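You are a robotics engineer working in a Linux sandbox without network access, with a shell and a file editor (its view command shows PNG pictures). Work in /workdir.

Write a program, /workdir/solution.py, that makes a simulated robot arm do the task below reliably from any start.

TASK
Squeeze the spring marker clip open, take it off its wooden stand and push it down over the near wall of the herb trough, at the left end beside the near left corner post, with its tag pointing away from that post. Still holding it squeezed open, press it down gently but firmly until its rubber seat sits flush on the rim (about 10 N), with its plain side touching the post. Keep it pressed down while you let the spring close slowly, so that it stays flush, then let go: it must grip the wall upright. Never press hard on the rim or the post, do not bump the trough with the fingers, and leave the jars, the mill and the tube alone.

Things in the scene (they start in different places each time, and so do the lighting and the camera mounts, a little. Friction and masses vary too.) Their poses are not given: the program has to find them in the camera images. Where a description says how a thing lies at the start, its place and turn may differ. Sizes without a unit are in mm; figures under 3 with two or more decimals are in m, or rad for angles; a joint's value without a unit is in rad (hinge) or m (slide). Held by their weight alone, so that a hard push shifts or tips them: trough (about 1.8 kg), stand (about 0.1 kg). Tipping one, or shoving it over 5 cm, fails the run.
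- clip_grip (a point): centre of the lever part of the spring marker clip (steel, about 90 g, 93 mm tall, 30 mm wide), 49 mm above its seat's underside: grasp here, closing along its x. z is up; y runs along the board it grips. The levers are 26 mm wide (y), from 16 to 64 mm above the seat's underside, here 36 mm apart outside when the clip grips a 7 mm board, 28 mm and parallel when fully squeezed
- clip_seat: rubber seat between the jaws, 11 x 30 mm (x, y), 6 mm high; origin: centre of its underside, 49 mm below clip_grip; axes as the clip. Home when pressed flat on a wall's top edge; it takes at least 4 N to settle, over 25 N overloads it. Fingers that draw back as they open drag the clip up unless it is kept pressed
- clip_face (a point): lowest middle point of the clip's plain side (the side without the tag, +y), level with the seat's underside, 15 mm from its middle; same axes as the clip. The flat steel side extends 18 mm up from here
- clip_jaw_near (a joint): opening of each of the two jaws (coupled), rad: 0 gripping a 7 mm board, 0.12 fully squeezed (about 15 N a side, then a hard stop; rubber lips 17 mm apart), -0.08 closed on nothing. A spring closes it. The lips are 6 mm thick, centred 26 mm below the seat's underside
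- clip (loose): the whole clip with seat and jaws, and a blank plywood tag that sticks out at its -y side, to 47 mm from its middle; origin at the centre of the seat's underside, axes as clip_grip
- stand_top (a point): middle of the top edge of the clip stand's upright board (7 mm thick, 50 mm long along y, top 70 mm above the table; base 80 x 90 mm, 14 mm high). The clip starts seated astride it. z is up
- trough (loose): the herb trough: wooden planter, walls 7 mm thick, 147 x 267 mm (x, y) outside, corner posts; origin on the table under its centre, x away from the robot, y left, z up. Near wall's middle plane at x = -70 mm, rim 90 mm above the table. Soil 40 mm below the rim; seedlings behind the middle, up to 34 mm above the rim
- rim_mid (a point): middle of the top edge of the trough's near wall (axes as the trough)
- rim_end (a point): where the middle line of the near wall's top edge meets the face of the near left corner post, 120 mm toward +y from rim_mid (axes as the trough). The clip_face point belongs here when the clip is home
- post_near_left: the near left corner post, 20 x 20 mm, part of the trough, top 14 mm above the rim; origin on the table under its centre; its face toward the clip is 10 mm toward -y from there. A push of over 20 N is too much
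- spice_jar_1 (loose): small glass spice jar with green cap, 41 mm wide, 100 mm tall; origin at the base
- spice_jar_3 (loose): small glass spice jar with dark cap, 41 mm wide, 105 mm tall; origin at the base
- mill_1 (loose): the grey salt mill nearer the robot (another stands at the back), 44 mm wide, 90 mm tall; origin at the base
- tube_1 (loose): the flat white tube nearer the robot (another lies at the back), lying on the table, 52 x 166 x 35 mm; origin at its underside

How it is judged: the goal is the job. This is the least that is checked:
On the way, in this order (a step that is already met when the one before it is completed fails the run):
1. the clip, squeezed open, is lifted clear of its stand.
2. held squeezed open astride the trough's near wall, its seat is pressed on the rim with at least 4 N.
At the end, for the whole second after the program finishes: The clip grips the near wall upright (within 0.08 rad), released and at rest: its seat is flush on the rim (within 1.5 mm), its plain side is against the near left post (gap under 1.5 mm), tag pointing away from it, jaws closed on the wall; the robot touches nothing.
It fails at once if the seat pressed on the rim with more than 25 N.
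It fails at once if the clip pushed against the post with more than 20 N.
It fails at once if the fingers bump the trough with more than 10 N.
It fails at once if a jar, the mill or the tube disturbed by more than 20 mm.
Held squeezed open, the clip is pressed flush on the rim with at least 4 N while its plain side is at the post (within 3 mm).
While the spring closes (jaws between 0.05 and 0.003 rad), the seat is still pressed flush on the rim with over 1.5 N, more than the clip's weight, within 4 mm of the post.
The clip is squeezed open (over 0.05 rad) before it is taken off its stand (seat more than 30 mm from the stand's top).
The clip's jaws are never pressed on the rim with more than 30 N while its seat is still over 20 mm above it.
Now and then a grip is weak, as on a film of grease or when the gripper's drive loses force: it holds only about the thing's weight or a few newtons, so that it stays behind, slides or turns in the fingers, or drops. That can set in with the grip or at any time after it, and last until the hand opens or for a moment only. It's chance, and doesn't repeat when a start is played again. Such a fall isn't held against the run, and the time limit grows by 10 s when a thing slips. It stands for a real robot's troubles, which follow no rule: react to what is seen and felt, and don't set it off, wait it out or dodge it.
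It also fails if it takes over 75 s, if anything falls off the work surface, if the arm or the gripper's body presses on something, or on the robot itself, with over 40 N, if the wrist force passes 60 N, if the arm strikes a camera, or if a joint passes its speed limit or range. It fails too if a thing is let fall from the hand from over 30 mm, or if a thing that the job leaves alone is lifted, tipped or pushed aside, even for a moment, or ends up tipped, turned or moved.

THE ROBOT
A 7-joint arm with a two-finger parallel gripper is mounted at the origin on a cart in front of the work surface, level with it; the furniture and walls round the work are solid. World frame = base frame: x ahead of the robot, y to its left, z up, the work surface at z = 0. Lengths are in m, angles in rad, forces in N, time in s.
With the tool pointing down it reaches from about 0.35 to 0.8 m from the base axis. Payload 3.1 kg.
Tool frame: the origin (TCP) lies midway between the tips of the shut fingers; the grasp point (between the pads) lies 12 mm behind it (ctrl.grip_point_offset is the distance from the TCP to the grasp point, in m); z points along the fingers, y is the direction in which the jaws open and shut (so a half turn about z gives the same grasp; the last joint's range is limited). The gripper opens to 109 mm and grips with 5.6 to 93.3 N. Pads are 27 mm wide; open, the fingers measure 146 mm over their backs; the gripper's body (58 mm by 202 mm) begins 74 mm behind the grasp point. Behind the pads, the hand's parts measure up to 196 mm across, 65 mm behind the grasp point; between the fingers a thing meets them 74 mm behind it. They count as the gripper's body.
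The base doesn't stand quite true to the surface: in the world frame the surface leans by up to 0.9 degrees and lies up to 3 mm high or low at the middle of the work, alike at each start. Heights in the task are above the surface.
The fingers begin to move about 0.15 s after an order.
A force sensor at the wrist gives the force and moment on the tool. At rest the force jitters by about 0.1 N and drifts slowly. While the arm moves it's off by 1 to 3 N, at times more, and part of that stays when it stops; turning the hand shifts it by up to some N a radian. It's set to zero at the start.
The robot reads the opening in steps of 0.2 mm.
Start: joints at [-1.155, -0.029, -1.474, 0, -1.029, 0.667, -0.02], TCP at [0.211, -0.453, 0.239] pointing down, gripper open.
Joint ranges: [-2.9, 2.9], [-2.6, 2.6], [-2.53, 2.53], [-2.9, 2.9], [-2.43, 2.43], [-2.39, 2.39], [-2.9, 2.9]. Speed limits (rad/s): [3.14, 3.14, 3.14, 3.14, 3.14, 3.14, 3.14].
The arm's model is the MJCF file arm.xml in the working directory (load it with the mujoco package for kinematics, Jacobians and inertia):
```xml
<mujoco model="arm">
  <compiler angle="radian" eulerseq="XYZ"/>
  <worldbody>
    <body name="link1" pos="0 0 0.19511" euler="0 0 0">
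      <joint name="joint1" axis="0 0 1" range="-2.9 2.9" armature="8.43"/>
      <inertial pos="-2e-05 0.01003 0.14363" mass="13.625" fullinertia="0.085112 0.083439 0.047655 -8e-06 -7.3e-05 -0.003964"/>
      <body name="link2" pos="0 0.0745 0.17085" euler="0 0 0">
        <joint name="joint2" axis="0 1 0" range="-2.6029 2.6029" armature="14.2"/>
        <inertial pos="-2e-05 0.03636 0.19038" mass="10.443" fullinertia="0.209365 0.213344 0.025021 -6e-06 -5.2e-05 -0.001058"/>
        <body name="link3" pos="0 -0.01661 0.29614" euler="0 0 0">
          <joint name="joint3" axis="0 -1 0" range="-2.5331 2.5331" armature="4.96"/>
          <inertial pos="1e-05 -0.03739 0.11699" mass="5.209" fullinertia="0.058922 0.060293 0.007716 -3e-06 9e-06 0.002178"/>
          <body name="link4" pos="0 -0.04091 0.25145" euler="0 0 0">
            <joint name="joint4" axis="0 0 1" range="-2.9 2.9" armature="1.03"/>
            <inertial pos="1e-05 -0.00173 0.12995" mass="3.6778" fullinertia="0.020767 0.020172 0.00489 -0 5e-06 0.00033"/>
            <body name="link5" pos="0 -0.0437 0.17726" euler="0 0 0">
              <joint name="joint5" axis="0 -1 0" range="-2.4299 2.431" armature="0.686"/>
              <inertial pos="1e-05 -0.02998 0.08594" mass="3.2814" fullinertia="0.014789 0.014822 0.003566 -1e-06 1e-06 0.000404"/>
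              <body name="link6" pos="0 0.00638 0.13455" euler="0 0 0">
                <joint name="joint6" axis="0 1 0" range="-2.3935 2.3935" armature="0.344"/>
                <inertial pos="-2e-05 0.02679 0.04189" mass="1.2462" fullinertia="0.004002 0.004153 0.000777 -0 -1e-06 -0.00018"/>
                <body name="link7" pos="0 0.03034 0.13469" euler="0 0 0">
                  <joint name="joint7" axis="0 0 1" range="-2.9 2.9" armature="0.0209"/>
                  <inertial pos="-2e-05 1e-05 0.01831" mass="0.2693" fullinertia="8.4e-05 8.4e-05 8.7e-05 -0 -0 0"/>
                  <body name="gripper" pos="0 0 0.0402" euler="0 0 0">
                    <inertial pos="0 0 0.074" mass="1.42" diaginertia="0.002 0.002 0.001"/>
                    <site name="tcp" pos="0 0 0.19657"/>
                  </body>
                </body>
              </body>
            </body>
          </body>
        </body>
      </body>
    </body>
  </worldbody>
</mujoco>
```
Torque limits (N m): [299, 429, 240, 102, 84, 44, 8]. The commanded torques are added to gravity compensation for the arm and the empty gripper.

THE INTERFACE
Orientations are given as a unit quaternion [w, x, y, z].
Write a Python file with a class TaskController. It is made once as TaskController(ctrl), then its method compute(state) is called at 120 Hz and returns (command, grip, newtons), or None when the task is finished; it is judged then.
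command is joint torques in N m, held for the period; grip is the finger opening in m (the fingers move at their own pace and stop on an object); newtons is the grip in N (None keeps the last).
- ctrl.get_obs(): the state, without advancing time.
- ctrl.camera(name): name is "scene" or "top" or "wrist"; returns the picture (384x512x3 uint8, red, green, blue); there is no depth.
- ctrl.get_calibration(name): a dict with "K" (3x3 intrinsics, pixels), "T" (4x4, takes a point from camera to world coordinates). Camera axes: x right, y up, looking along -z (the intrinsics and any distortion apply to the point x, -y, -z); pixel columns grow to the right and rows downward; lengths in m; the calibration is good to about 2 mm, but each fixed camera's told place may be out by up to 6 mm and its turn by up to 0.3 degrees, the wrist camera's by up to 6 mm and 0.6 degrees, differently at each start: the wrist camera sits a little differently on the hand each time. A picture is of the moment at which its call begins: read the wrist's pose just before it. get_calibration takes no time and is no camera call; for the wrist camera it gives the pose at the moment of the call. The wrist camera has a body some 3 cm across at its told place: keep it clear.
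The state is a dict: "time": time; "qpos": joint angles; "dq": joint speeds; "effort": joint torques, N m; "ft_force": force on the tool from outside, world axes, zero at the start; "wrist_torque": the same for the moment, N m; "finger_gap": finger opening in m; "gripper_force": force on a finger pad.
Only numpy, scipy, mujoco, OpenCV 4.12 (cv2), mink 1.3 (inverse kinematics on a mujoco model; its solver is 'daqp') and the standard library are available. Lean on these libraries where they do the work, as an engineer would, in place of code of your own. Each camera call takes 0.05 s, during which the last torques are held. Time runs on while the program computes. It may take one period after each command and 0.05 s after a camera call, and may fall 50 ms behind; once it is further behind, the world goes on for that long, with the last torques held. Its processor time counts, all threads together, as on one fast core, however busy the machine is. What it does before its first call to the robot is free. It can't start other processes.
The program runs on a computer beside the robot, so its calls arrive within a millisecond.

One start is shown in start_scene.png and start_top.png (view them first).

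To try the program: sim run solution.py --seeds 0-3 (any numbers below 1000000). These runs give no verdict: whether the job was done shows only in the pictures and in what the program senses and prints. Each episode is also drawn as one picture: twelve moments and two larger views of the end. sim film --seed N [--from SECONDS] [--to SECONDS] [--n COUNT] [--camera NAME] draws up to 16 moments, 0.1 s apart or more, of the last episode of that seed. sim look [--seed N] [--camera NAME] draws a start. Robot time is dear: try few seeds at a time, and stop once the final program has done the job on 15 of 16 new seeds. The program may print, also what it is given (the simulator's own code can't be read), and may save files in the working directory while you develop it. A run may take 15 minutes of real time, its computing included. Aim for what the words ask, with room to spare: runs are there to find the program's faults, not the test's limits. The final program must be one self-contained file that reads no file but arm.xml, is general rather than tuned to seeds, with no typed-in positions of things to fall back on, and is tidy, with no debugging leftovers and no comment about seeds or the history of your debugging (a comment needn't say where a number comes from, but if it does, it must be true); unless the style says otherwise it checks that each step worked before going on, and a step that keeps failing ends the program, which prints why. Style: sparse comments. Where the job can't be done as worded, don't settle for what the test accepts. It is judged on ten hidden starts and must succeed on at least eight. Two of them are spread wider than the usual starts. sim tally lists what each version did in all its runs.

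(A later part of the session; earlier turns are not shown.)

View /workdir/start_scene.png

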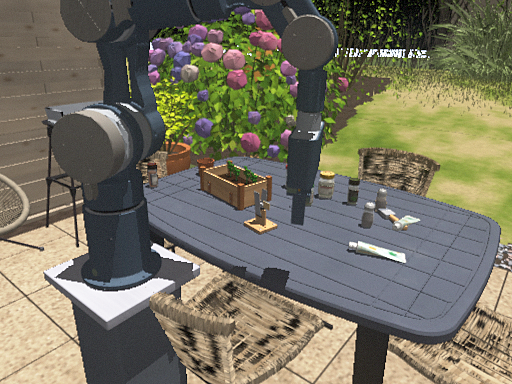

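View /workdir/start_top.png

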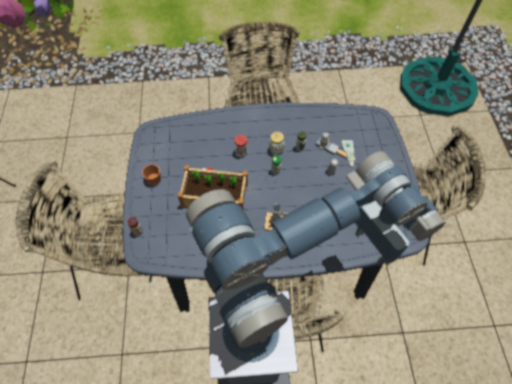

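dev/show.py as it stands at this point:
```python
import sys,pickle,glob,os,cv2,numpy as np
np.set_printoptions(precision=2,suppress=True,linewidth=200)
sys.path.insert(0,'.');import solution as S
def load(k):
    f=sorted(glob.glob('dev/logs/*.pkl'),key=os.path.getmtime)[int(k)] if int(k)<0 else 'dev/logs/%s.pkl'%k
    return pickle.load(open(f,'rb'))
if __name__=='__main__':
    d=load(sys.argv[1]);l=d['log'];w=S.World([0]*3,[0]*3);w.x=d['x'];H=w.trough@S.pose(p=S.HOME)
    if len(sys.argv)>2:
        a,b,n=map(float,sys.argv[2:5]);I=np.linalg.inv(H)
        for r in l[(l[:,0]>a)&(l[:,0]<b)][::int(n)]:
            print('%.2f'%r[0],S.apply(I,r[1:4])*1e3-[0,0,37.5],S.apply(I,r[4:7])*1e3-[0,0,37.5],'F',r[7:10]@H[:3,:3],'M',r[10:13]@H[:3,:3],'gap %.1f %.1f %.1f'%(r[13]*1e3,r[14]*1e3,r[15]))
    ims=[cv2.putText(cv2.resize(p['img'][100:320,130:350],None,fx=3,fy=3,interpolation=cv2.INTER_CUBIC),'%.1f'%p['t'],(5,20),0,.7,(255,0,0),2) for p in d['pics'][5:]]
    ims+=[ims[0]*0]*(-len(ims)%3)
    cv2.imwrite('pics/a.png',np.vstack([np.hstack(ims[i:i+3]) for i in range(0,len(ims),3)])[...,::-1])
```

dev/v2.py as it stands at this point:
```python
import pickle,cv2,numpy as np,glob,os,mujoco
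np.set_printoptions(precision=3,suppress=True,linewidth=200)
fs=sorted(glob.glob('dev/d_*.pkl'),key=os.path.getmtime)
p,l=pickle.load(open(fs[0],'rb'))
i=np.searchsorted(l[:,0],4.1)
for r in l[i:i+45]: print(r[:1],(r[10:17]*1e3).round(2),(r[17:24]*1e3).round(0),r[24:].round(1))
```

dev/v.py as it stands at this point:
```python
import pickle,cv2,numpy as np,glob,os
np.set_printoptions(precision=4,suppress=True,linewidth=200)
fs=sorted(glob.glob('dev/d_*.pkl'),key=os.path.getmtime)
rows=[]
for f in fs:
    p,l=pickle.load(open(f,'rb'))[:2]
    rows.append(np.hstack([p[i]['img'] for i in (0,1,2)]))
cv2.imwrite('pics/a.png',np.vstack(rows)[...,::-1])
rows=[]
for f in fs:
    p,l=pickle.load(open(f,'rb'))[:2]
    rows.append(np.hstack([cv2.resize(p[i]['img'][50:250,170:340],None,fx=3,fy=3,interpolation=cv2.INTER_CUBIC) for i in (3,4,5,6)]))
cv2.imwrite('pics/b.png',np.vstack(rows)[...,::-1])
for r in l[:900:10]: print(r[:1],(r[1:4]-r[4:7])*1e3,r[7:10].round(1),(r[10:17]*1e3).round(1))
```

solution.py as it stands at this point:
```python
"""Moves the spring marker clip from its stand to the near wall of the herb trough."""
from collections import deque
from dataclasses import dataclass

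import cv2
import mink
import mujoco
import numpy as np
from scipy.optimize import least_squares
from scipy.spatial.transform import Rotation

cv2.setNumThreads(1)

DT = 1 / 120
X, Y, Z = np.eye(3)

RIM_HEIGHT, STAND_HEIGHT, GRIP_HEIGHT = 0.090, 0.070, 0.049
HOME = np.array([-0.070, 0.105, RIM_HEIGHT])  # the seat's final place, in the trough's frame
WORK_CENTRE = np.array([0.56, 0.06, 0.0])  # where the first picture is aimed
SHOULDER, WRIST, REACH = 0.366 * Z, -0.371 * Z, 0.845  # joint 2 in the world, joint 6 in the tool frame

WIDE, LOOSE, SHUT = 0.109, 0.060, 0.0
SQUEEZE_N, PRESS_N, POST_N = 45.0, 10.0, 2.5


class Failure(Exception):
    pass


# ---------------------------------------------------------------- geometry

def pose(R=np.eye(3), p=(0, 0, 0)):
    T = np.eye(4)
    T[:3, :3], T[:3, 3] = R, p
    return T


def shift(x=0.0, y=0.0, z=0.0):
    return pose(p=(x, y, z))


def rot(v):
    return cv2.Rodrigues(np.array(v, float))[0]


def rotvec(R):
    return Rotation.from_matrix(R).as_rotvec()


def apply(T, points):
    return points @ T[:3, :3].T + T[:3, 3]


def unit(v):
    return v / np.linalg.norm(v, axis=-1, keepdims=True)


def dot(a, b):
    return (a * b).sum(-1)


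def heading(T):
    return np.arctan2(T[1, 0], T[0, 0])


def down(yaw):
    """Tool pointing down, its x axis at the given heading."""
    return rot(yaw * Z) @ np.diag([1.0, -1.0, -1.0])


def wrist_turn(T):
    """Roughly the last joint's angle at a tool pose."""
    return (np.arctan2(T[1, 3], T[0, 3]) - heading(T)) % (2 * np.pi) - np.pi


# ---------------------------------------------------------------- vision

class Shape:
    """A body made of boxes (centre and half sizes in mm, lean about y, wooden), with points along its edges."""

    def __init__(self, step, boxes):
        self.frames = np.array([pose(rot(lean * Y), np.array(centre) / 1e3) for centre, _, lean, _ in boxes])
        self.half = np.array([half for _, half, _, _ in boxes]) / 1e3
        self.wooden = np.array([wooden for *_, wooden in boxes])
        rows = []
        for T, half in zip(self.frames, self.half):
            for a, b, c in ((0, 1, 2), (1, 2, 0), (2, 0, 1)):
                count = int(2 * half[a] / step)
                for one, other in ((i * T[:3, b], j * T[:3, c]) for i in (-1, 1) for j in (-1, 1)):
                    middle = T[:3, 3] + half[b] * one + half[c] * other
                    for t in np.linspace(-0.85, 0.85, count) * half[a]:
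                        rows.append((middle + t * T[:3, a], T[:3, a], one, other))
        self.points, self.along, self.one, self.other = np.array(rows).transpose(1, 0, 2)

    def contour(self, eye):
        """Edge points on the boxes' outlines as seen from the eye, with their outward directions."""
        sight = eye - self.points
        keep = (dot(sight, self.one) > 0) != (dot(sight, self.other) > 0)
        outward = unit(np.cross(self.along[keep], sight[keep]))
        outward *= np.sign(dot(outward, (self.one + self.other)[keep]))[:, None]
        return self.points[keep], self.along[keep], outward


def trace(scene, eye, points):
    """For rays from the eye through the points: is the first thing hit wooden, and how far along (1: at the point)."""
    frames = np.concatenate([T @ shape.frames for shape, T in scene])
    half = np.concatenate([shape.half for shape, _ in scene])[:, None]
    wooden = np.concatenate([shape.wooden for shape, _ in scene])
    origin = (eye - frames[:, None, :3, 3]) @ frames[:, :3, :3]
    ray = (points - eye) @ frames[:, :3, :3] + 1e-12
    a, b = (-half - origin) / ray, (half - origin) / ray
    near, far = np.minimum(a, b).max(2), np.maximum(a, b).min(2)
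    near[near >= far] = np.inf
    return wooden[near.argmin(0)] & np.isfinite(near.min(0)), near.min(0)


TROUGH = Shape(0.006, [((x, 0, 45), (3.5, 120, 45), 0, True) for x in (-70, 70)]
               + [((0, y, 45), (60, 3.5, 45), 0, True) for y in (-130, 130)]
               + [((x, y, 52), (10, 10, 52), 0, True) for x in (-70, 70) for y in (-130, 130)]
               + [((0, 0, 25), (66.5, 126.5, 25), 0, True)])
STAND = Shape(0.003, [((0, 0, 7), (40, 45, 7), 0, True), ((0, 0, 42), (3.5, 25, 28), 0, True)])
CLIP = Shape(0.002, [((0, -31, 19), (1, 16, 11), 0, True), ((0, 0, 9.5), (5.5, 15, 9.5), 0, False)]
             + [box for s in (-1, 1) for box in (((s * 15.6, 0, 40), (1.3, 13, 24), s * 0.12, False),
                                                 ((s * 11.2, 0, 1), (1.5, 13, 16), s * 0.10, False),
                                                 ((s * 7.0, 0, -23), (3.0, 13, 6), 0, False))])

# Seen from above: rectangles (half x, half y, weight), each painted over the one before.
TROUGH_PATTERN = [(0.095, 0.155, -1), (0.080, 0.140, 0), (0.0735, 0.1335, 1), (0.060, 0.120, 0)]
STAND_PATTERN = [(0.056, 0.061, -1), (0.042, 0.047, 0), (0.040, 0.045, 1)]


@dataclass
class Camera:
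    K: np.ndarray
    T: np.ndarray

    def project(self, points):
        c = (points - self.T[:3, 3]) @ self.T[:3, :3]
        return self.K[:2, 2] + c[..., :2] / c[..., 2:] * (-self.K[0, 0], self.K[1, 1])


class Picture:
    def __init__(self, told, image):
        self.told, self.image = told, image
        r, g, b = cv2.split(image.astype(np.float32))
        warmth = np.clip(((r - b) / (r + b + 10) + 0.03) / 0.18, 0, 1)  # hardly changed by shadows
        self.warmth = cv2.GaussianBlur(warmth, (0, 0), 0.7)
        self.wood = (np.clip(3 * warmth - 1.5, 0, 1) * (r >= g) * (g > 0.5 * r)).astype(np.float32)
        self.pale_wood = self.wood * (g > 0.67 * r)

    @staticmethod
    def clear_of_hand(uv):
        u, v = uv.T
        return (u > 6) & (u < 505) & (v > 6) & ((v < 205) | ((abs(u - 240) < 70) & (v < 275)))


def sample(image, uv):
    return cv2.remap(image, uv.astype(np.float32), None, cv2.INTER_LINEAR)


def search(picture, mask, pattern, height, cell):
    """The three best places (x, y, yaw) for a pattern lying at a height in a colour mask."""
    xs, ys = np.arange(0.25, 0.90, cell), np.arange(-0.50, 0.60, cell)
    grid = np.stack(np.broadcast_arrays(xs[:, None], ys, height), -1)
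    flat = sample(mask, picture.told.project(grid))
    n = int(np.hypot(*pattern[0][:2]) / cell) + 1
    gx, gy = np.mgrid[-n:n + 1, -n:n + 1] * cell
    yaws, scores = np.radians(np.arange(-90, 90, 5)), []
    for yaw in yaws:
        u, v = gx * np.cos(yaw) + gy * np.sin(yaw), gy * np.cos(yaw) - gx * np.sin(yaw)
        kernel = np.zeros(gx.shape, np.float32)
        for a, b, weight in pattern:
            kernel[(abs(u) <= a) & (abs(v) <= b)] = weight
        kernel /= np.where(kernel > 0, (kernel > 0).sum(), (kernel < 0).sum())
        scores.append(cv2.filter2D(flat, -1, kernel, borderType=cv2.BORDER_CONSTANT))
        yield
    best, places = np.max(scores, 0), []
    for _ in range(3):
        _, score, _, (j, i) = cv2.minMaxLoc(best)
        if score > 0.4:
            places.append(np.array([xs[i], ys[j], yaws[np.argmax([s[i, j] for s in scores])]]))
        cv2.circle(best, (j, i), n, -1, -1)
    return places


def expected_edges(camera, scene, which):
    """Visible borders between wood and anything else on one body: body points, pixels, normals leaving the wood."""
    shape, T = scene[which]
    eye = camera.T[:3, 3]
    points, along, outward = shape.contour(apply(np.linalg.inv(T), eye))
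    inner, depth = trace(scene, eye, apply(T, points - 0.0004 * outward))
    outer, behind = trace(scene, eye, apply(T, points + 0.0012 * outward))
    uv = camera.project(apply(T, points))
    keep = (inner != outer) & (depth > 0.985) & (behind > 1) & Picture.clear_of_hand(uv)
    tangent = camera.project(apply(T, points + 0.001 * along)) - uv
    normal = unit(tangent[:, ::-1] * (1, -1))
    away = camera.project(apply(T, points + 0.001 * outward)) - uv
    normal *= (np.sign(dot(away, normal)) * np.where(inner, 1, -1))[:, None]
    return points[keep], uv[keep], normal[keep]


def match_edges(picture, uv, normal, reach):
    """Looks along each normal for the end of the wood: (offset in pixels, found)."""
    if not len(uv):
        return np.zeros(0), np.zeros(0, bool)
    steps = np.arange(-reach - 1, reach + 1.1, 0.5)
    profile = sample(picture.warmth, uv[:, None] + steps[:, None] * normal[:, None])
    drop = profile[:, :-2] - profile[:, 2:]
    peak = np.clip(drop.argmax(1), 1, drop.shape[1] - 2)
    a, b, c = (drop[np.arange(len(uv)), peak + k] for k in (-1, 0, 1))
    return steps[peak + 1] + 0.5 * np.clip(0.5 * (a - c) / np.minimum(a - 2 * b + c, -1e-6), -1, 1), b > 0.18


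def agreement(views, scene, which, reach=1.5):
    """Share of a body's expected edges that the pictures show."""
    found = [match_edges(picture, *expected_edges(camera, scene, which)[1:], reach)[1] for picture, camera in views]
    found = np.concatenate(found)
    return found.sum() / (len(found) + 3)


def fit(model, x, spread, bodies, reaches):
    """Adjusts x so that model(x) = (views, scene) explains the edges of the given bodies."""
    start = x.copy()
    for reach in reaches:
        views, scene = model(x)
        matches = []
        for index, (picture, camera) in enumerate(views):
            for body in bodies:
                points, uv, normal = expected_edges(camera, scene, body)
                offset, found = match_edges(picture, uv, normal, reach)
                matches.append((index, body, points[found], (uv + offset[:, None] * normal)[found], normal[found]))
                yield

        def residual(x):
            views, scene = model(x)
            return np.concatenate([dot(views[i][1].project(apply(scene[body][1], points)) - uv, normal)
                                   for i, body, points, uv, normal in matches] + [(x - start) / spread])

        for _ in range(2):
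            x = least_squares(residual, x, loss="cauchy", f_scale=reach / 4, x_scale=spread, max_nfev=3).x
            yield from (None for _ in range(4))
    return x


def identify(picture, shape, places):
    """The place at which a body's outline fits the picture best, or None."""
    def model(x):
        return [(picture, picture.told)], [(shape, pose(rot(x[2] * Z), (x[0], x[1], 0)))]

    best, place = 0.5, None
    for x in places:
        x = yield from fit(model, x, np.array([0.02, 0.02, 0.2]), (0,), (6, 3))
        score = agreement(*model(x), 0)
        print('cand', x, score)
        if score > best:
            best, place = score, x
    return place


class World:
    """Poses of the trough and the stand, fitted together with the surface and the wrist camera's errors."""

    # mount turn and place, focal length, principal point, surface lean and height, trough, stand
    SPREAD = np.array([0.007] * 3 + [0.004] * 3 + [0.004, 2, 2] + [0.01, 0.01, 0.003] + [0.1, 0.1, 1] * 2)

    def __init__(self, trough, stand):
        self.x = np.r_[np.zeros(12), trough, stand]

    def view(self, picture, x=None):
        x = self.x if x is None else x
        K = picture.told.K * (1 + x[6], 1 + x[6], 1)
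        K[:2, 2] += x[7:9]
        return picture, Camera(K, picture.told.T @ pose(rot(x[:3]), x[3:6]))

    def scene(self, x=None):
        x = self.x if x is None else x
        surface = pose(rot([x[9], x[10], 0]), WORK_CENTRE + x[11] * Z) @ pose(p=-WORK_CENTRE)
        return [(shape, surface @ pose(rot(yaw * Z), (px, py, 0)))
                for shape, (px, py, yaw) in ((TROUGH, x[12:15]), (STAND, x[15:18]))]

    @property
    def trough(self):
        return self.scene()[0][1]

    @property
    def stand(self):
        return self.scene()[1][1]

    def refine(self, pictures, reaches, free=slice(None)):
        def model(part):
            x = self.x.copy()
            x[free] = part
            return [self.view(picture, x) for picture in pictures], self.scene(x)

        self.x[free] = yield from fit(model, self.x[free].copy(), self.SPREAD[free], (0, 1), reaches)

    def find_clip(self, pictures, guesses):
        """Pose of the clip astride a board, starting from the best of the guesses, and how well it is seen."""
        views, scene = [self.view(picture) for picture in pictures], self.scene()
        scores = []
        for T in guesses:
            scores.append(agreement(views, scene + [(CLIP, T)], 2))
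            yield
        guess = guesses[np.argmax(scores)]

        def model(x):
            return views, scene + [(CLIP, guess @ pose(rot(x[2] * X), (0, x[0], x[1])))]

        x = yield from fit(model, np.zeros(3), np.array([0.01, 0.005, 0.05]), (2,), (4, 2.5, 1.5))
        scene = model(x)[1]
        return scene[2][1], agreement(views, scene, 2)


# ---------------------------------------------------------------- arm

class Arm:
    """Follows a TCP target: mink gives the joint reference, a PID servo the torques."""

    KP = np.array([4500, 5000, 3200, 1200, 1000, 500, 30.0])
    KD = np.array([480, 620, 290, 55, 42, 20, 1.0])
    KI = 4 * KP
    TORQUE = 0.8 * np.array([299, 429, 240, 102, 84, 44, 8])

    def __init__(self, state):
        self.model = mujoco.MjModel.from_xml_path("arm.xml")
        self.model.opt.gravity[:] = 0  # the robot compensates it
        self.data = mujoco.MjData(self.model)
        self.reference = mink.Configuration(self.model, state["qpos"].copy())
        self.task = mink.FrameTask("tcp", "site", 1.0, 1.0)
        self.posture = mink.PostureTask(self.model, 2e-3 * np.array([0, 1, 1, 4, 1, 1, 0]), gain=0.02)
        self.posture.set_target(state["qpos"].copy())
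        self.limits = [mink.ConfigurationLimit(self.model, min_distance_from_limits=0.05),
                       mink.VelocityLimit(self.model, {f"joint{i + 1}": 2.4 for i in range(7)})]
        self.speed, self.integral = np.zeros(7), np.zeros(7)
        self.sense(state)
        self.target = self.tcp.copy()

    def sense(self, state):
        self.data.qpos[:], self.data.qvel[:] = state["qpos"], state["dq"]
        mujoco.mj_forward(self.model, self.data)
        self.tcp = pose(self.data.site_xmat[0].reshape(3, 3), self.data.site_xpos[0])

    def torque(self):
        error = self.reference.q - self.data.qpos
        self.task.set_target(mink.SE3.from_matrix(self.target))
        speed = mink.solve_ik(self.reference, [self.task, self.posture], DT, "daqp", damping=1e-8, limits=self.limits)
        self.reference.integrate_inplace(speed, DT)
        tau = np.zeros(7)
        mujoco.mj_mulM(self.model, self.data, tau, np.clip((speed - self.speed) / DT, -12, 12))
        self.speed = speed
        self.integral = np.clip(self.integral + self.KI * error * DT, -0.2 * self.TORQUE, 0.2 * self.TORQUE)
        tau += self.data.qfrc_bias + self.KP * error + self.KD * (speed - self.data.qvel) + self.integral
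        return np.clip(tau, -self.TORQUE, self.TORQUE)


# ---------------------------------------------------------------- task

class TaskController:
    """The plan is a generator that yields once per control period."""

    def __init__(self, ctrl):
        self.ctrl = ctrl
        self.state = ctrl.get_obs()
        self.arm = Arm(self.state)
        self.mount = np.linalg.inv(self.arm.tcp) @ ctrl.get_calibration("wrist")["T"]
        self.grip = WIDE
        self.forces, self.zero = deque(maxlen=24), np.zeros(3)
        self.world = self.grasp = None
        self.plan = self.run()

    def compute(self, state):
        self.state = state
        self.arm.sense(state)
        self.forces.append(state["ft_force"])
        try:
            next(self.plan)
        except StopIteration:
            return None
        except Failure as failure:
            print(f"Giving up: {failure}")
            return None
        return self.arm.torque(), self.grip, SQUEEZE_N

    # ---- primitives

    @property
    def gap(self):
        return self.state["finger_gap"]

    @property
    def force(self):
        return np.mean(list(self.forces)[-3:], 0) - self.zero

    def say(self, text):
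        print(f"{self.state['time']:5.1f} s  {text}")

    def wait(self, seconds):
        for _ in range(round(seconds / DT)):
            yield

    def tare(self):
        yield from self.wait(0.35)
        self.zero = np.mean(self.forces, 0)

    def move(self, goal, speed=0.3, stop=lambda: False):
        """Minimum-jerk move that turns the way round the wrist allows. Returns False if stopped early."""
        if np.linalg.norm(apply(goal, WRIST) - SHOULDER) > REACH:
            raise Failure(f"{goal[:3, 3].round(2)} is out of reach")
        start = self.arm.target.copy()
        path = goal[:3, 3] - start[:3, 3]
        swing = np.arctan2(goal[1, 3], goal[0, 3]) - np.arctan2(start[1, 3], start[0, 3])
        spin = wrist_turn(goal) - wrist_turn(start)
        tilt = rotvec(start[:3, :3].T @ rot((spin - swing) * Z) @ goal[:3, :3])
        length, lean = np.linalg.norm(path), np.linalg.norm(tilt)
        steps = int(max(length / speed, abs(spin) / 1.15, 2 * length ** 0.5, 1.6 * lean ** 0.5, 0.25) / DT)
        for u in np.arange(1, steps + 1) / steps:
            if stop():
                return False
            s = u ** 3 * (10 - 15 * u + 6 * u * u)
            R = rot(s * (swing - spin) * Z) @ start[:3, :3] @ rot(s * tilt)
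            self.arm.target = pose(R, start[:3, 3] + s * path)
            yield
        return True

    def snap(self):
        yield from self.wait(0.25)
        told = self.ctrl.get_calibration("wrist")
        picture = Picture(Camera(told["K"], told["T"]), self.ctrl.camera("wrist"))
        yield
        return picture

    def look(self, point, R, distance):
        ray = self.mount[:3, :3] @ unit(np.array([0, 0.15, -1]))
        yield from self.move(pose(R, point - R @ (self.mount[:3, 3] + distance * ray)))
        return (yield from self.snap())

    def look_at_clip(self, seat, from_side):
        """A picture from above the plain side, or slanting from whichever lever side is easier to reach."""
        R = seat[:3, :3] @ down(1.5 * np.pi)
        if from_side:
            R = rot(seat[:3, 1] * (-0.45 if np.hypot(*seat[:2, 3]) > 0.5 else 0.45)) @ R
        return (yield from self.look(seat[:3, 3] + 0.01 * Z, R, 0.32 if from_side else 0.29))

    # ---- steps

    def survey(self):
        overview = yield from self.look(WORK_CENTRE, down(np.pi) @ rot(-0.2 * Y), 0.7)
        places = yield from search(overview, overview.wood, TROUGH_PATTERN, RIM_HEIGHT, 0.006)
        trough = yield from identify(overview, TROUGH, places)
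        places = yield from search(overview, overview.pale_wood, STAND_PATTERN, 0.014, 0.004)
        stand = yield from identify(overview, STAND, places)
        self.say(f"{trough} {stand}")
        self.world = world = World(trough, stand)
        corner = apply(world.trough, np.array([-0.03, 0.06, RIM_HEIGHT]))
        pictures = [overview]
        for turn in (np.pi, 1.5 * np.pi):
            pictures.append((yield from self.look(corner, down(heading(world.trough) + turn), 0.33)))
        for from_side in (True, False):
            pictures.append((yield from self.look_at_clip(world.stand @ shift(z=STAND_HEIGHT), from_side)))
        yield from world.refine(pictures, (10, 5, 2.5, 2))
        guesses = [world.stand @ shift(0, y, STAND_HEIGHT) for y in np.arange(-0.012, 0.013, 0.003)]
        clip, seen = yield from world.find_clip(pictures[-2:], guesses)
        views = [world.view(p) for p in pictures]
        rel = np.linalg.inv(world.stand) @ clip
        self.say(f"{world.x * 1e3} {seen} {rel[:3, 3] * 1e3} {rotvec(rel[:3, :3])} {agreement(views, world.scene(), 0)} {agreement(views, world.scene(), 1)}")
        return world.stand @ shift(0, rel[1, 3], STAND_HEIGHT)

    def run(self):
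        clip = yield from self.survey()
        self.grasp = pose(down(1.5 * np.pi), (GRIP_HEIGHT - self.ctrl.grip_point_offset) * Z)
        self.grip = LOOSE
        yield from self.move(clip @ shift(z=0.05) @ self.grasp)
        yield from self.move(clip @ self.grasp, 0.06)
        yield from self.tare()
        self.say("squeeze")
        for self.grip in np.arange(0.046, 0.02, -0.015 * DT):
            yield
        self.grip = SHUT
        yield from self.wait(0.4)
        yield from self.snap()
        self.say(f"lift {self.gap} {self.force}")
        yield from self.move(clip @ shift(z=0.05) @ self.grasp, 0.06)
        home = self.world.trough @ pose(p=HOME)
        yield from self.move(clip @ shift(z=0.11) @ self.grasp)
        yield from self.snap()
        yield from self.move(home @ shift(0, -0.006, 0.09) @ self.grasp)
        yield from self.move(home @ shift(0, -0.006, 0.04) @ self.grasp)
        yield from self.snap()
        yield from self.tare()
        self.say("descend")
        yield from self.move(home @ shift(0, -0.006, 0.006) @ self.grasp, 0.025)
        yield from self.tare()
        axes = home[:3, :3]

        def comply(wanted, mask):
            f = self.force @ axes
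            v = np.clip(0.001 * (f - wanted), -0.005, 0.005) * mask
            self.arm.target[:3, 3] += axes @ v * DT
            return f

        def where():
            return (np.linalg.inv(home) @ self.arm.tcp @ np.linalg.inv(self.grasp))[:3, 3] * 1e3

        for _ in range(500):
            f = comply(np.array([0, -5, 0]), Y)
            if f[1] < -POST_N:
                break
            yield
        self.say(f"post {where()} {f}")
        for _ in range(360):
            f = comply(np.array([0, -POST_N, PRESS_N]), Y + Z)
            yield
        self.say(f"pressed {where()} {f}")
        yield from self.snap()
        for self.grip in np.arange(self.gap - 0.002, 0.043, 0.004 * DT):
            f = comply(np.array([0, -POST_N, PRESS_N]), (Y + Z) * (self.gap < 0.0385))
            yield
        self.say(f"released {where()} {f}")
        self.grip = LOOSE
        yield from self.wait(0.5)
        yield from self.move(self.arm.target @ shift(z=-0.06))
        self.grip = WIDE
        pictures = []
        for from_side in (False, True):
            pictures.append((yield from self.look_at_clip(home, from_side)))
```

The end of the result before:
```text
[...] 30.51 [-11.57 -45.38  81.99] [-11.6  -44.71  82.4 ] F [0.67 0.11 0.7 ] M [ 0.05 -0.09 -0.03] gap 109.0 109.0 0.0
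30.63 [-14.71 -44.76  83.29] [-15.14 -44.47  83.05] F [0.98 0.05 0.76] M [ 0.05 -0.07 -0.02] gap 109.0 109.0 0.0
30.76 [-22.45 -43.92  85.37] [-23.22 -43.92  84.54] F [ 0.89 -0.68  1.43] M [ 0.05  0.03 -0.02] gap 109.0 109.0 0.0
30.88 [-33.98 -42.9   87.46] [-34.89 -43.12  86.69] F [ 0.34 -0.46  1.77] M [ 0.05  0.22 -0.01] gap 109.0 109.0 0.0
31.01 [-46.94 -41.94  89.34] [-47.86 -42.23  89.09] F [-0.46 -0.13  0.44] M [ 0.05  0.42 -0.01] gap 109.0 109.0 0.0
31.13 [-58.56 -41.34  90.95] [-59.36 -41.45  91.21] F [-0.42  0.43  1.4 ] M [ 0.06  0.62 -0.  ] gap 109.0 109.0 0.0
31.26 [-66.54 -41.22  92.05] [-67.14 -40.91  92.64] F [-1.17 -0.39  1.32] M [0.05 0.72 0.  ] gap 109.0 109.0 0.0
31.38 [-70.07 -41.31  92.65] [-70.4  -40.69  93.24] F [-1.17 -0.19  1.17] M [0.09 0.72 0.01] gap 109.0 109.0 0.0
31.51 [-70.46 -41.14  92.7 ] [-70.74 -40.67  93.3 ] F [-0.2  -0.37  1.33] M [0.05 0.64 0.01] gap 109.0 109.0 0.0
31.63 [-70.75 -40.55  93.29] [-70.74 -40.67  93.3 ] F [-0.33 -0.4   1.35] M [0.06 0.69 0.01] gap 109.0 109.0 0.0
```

```bash
cd /workdir; python - <<'E'
s=open('solution.py').read()
a=s.index("        for _ in range(2):\n            x = least");b=s.index("def identify")
s=s[:a]+'''        for _ in range(2):
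            weight = 1 / np.hypot(1, residual(x) / (reach / 4))
            weight[-len(x):] = 1
            step = least_squares(lambda d: weight * residual(x + d), 0 * x, x_scale=5 * spread, ftol=1.0, gtol=None)
            x = x + step.x
            yield from (None for _ in range(len(x) // 4))
    return x


'''+s[b:]
open('solution.py','w').write(s)
E
cat > dev/off.py <<'E'
import sys,time;sys.path.insert(0,'dev')
from show import *
from solution import *
def go(g):
    ts=[]
    try:
        while 1:
            t=time.process_time();next(g);ts.append(time.process_time()-t)
    except StopIteration as e:
        print('   steps',len(ts),'total %.2f max %.3f'%(sum(ts),max(ts)));return e.value
def draw(p,cam,scene,which,k=4):
    im=cv2.resize(p.image,None,fx=k,fy=k,interpolation=cv2.INTER_CUBIC)
    for b in which:
        P,uv,n=expected_edges(cam,scene,b);o,f=match_edges(p,uv,n,1.5)
        for u,g in zip(uv,f): cv2.circle(im,tuple(((u+.5)*k-.5).round().astype(int).tolist()),2,(0,200,0) if g else (255,0,0),-1)
    return im
def P(p): return Picture(Camera(p['K'],p['T']),p['img'])
if __name__=='__main__':
  sets=[[P(p) for p in pickle.load(open(f,'rb'))[0]] for f in sorted(glob.glob('dev/d_*.pkl'),key=os.path.getmtime)]
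  sets=[[s[i] for i in (0,1,2,5,4)] for s in sets]+[[P(p) for p in load(-1)['pics']]]
  for ps in sets:
    o=ps[0]
    tr=go(identify(o,TROUGH,go(search(o,o.wood,TROUGH_PATTERN,.09,.006))))
    st=go(identify(o,STAND,go(search(o,o.pale_wood,STAND_PATTERN,.014,.004))))
    w=World(tr,st);go(w.refine(ps[:5],(10,5,2.5,2)));print(w.x*1e3)
    v=[w.view(p) for p in ps[:5]];print(agreement(v,w.scene(),0),agreement(v,w.scene(),1))
    c,seen=go(w.find_clip(ps[3:5],[w.stand@shift(0,y,.07) for y in np.arange(-.012,.013,.003)]));rel=np.linalg.inv(w.stand)@c;print(seen,rel[:3,3]*1e3,rotvec(rel[:3,:3])*1e3)
  ims=[draw(*w.view(p),w.scene()+[(CLIP,c)],(1,2))[200:1000,700:1400] for p in ps[3:5]]
  H=w.trough@pose(p=HOME)
  c,seen=go(w.find_clip(ps[-2:],[H@shift(0,y,0) for y in np.arange(-.012,.003,.003)]));rel=np.linalg.inv(H)@c;print(seen,rel[:3,3]*1e3,rotvec(rel[:3,:3])*1e3)
  ims2=[draw(*w.view(p),w.scene()+[(CLIP,c)],(0,2))[200:1000,700:1400] for p in ps[-2:]]
  cv2.imwrite('pics/b.png',np.vstack([np.hstack(ims),np.hstack(ims2)])[...,::-1])
E
OMP_NUM_THREADS=1 python dev/off.py
```

View /workdir/pics/a.png

View /workdir/pics/b.png

```text
   steps 36 total 0.33 max 0.012
cand [ 0.55  0.19 -0.07] 0.9812206572769953
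   steps 2 total 0.01 max 0.008
   steps 36 total 0.57 max 0.018
cand [ 0.52 -0.12 -0.17] 0.8617886178861789
cand [0.5  0.57 1.64] 0.4246575342465753
cand [0.4  0.56 0.11] 0.5555555555555556
   steps 6 total 0.03 max 0.007
   steps 72 total 0.37 max 0.035
[   7.15   -2.41   -3.18   -1.64   -0.18   -2.74    2.92 -147.97 -700.75   13.09  -13.56   -0.76  553.07  189.98  -68.45  524.78 -122.78 -170.97]
0.9721254355400697 0.8739495798319328
   steps 15 total 0.11 max 0.010
0.9078212290502793 [-0.   -4.66 71.17] [-0.91  0.   -0.  ]
   steps 36 total 0.32 max 0.011
cand [ 0.57  0.04 -0.14] 0.9858490566037735
cand [0.61 0.45 1.39] 0.06993006993006994
   steps 4 total 0.03 max 0.013
   steps 36 total 0.62 max 0.020
cand [ 0.47 -0.26 -0.46] 0.8508771929824561
cand [0.5  0.56 1.65] 0.358974358974359
cand [0.61 0.57 1.59] 0.45588235294117646
   steps 6 total 0.03 max 0.006
   steps 72 total 0.38 max 0.036
[    5.35    -1.06     5.07    -1.04    -5.56     2.71     2.77   255.78 -1493.33    12.97   -16.78     0.15   565.64    42.68  -134.56   467.4   -265.22  -454.7 ]
0.9947089947089947 0.8654434250764526
   steps 15 total 0.10 max 0.010
0.9095744680851063 [ 0.    6.02 70.68] [-0.76  0.    0.  ]
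   steps 36 total 0.31 max 0.011
cand [ 0.6   0.05 -0.29] 0.9552238805970149
   steps 2 total 0.01 max 0.007
   steps 36 total 0.64 max 0.025
cand [ 0.64 -0.25 -0.32] 0.808
cand [0.51 0.56 1.65] 0.39473684210526316
cand [ 0.59  0.57 -1.53] 0.4411764705882353
   steps 6 total 0.04 max 0.008
   steps 72 total 0.39 max 0.040
[    3.16     3.98    -7.33     0.66    -3.57     6.2      0.87 -1390.33   210.77    15.66    -7.75     0.52   603.18    47.69  -290.88   636.12  -252.9   -329.27]
0.9740518962075848 0.8646408839779005
   steps 15 total 0.10 max 0.009
0.8200589970501475 [ 0.    0.54 71.08] [-6.47 -0.   -0.  ]
   steps 36 total 0.33 max 0.012
cand [ 0.6   0.05 -0.29] 0.9477611940298507
   steps 2 total 0.01 max 0.007
   steps 36 total 0.59 max 0.020
cand [ 0.64 -0.25 -0.31] 0.8
cand [0.51 0.56 1.65] 0.39473684210526316
cand [0.59 0.54 1.48] 0.011627906976744186
   steps 6 total 0.03 max 0.006
   steps 72 total 0.39 max 0.040
[   4.21    0.73   -5.8     0.79   -3.44    4.49   -0.41 -460.61 -230.46   13.86   -2.58   -0.5   603.06   47.25 -288.78  636.33 -253.06 -324.8 ]
0.9822222222222222 0.8501628664495114
   steps 15 total 0.10 max 0.010
0.8447837150127226 [ 0.   -0.06 70.64] [-7.35  0.    0.  ]
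   steps 11 total 0.08 max 0.011
0.7491166077738516 [ 0.   -2.97 -4.95] [-8.54  0.   -0.  ]
```

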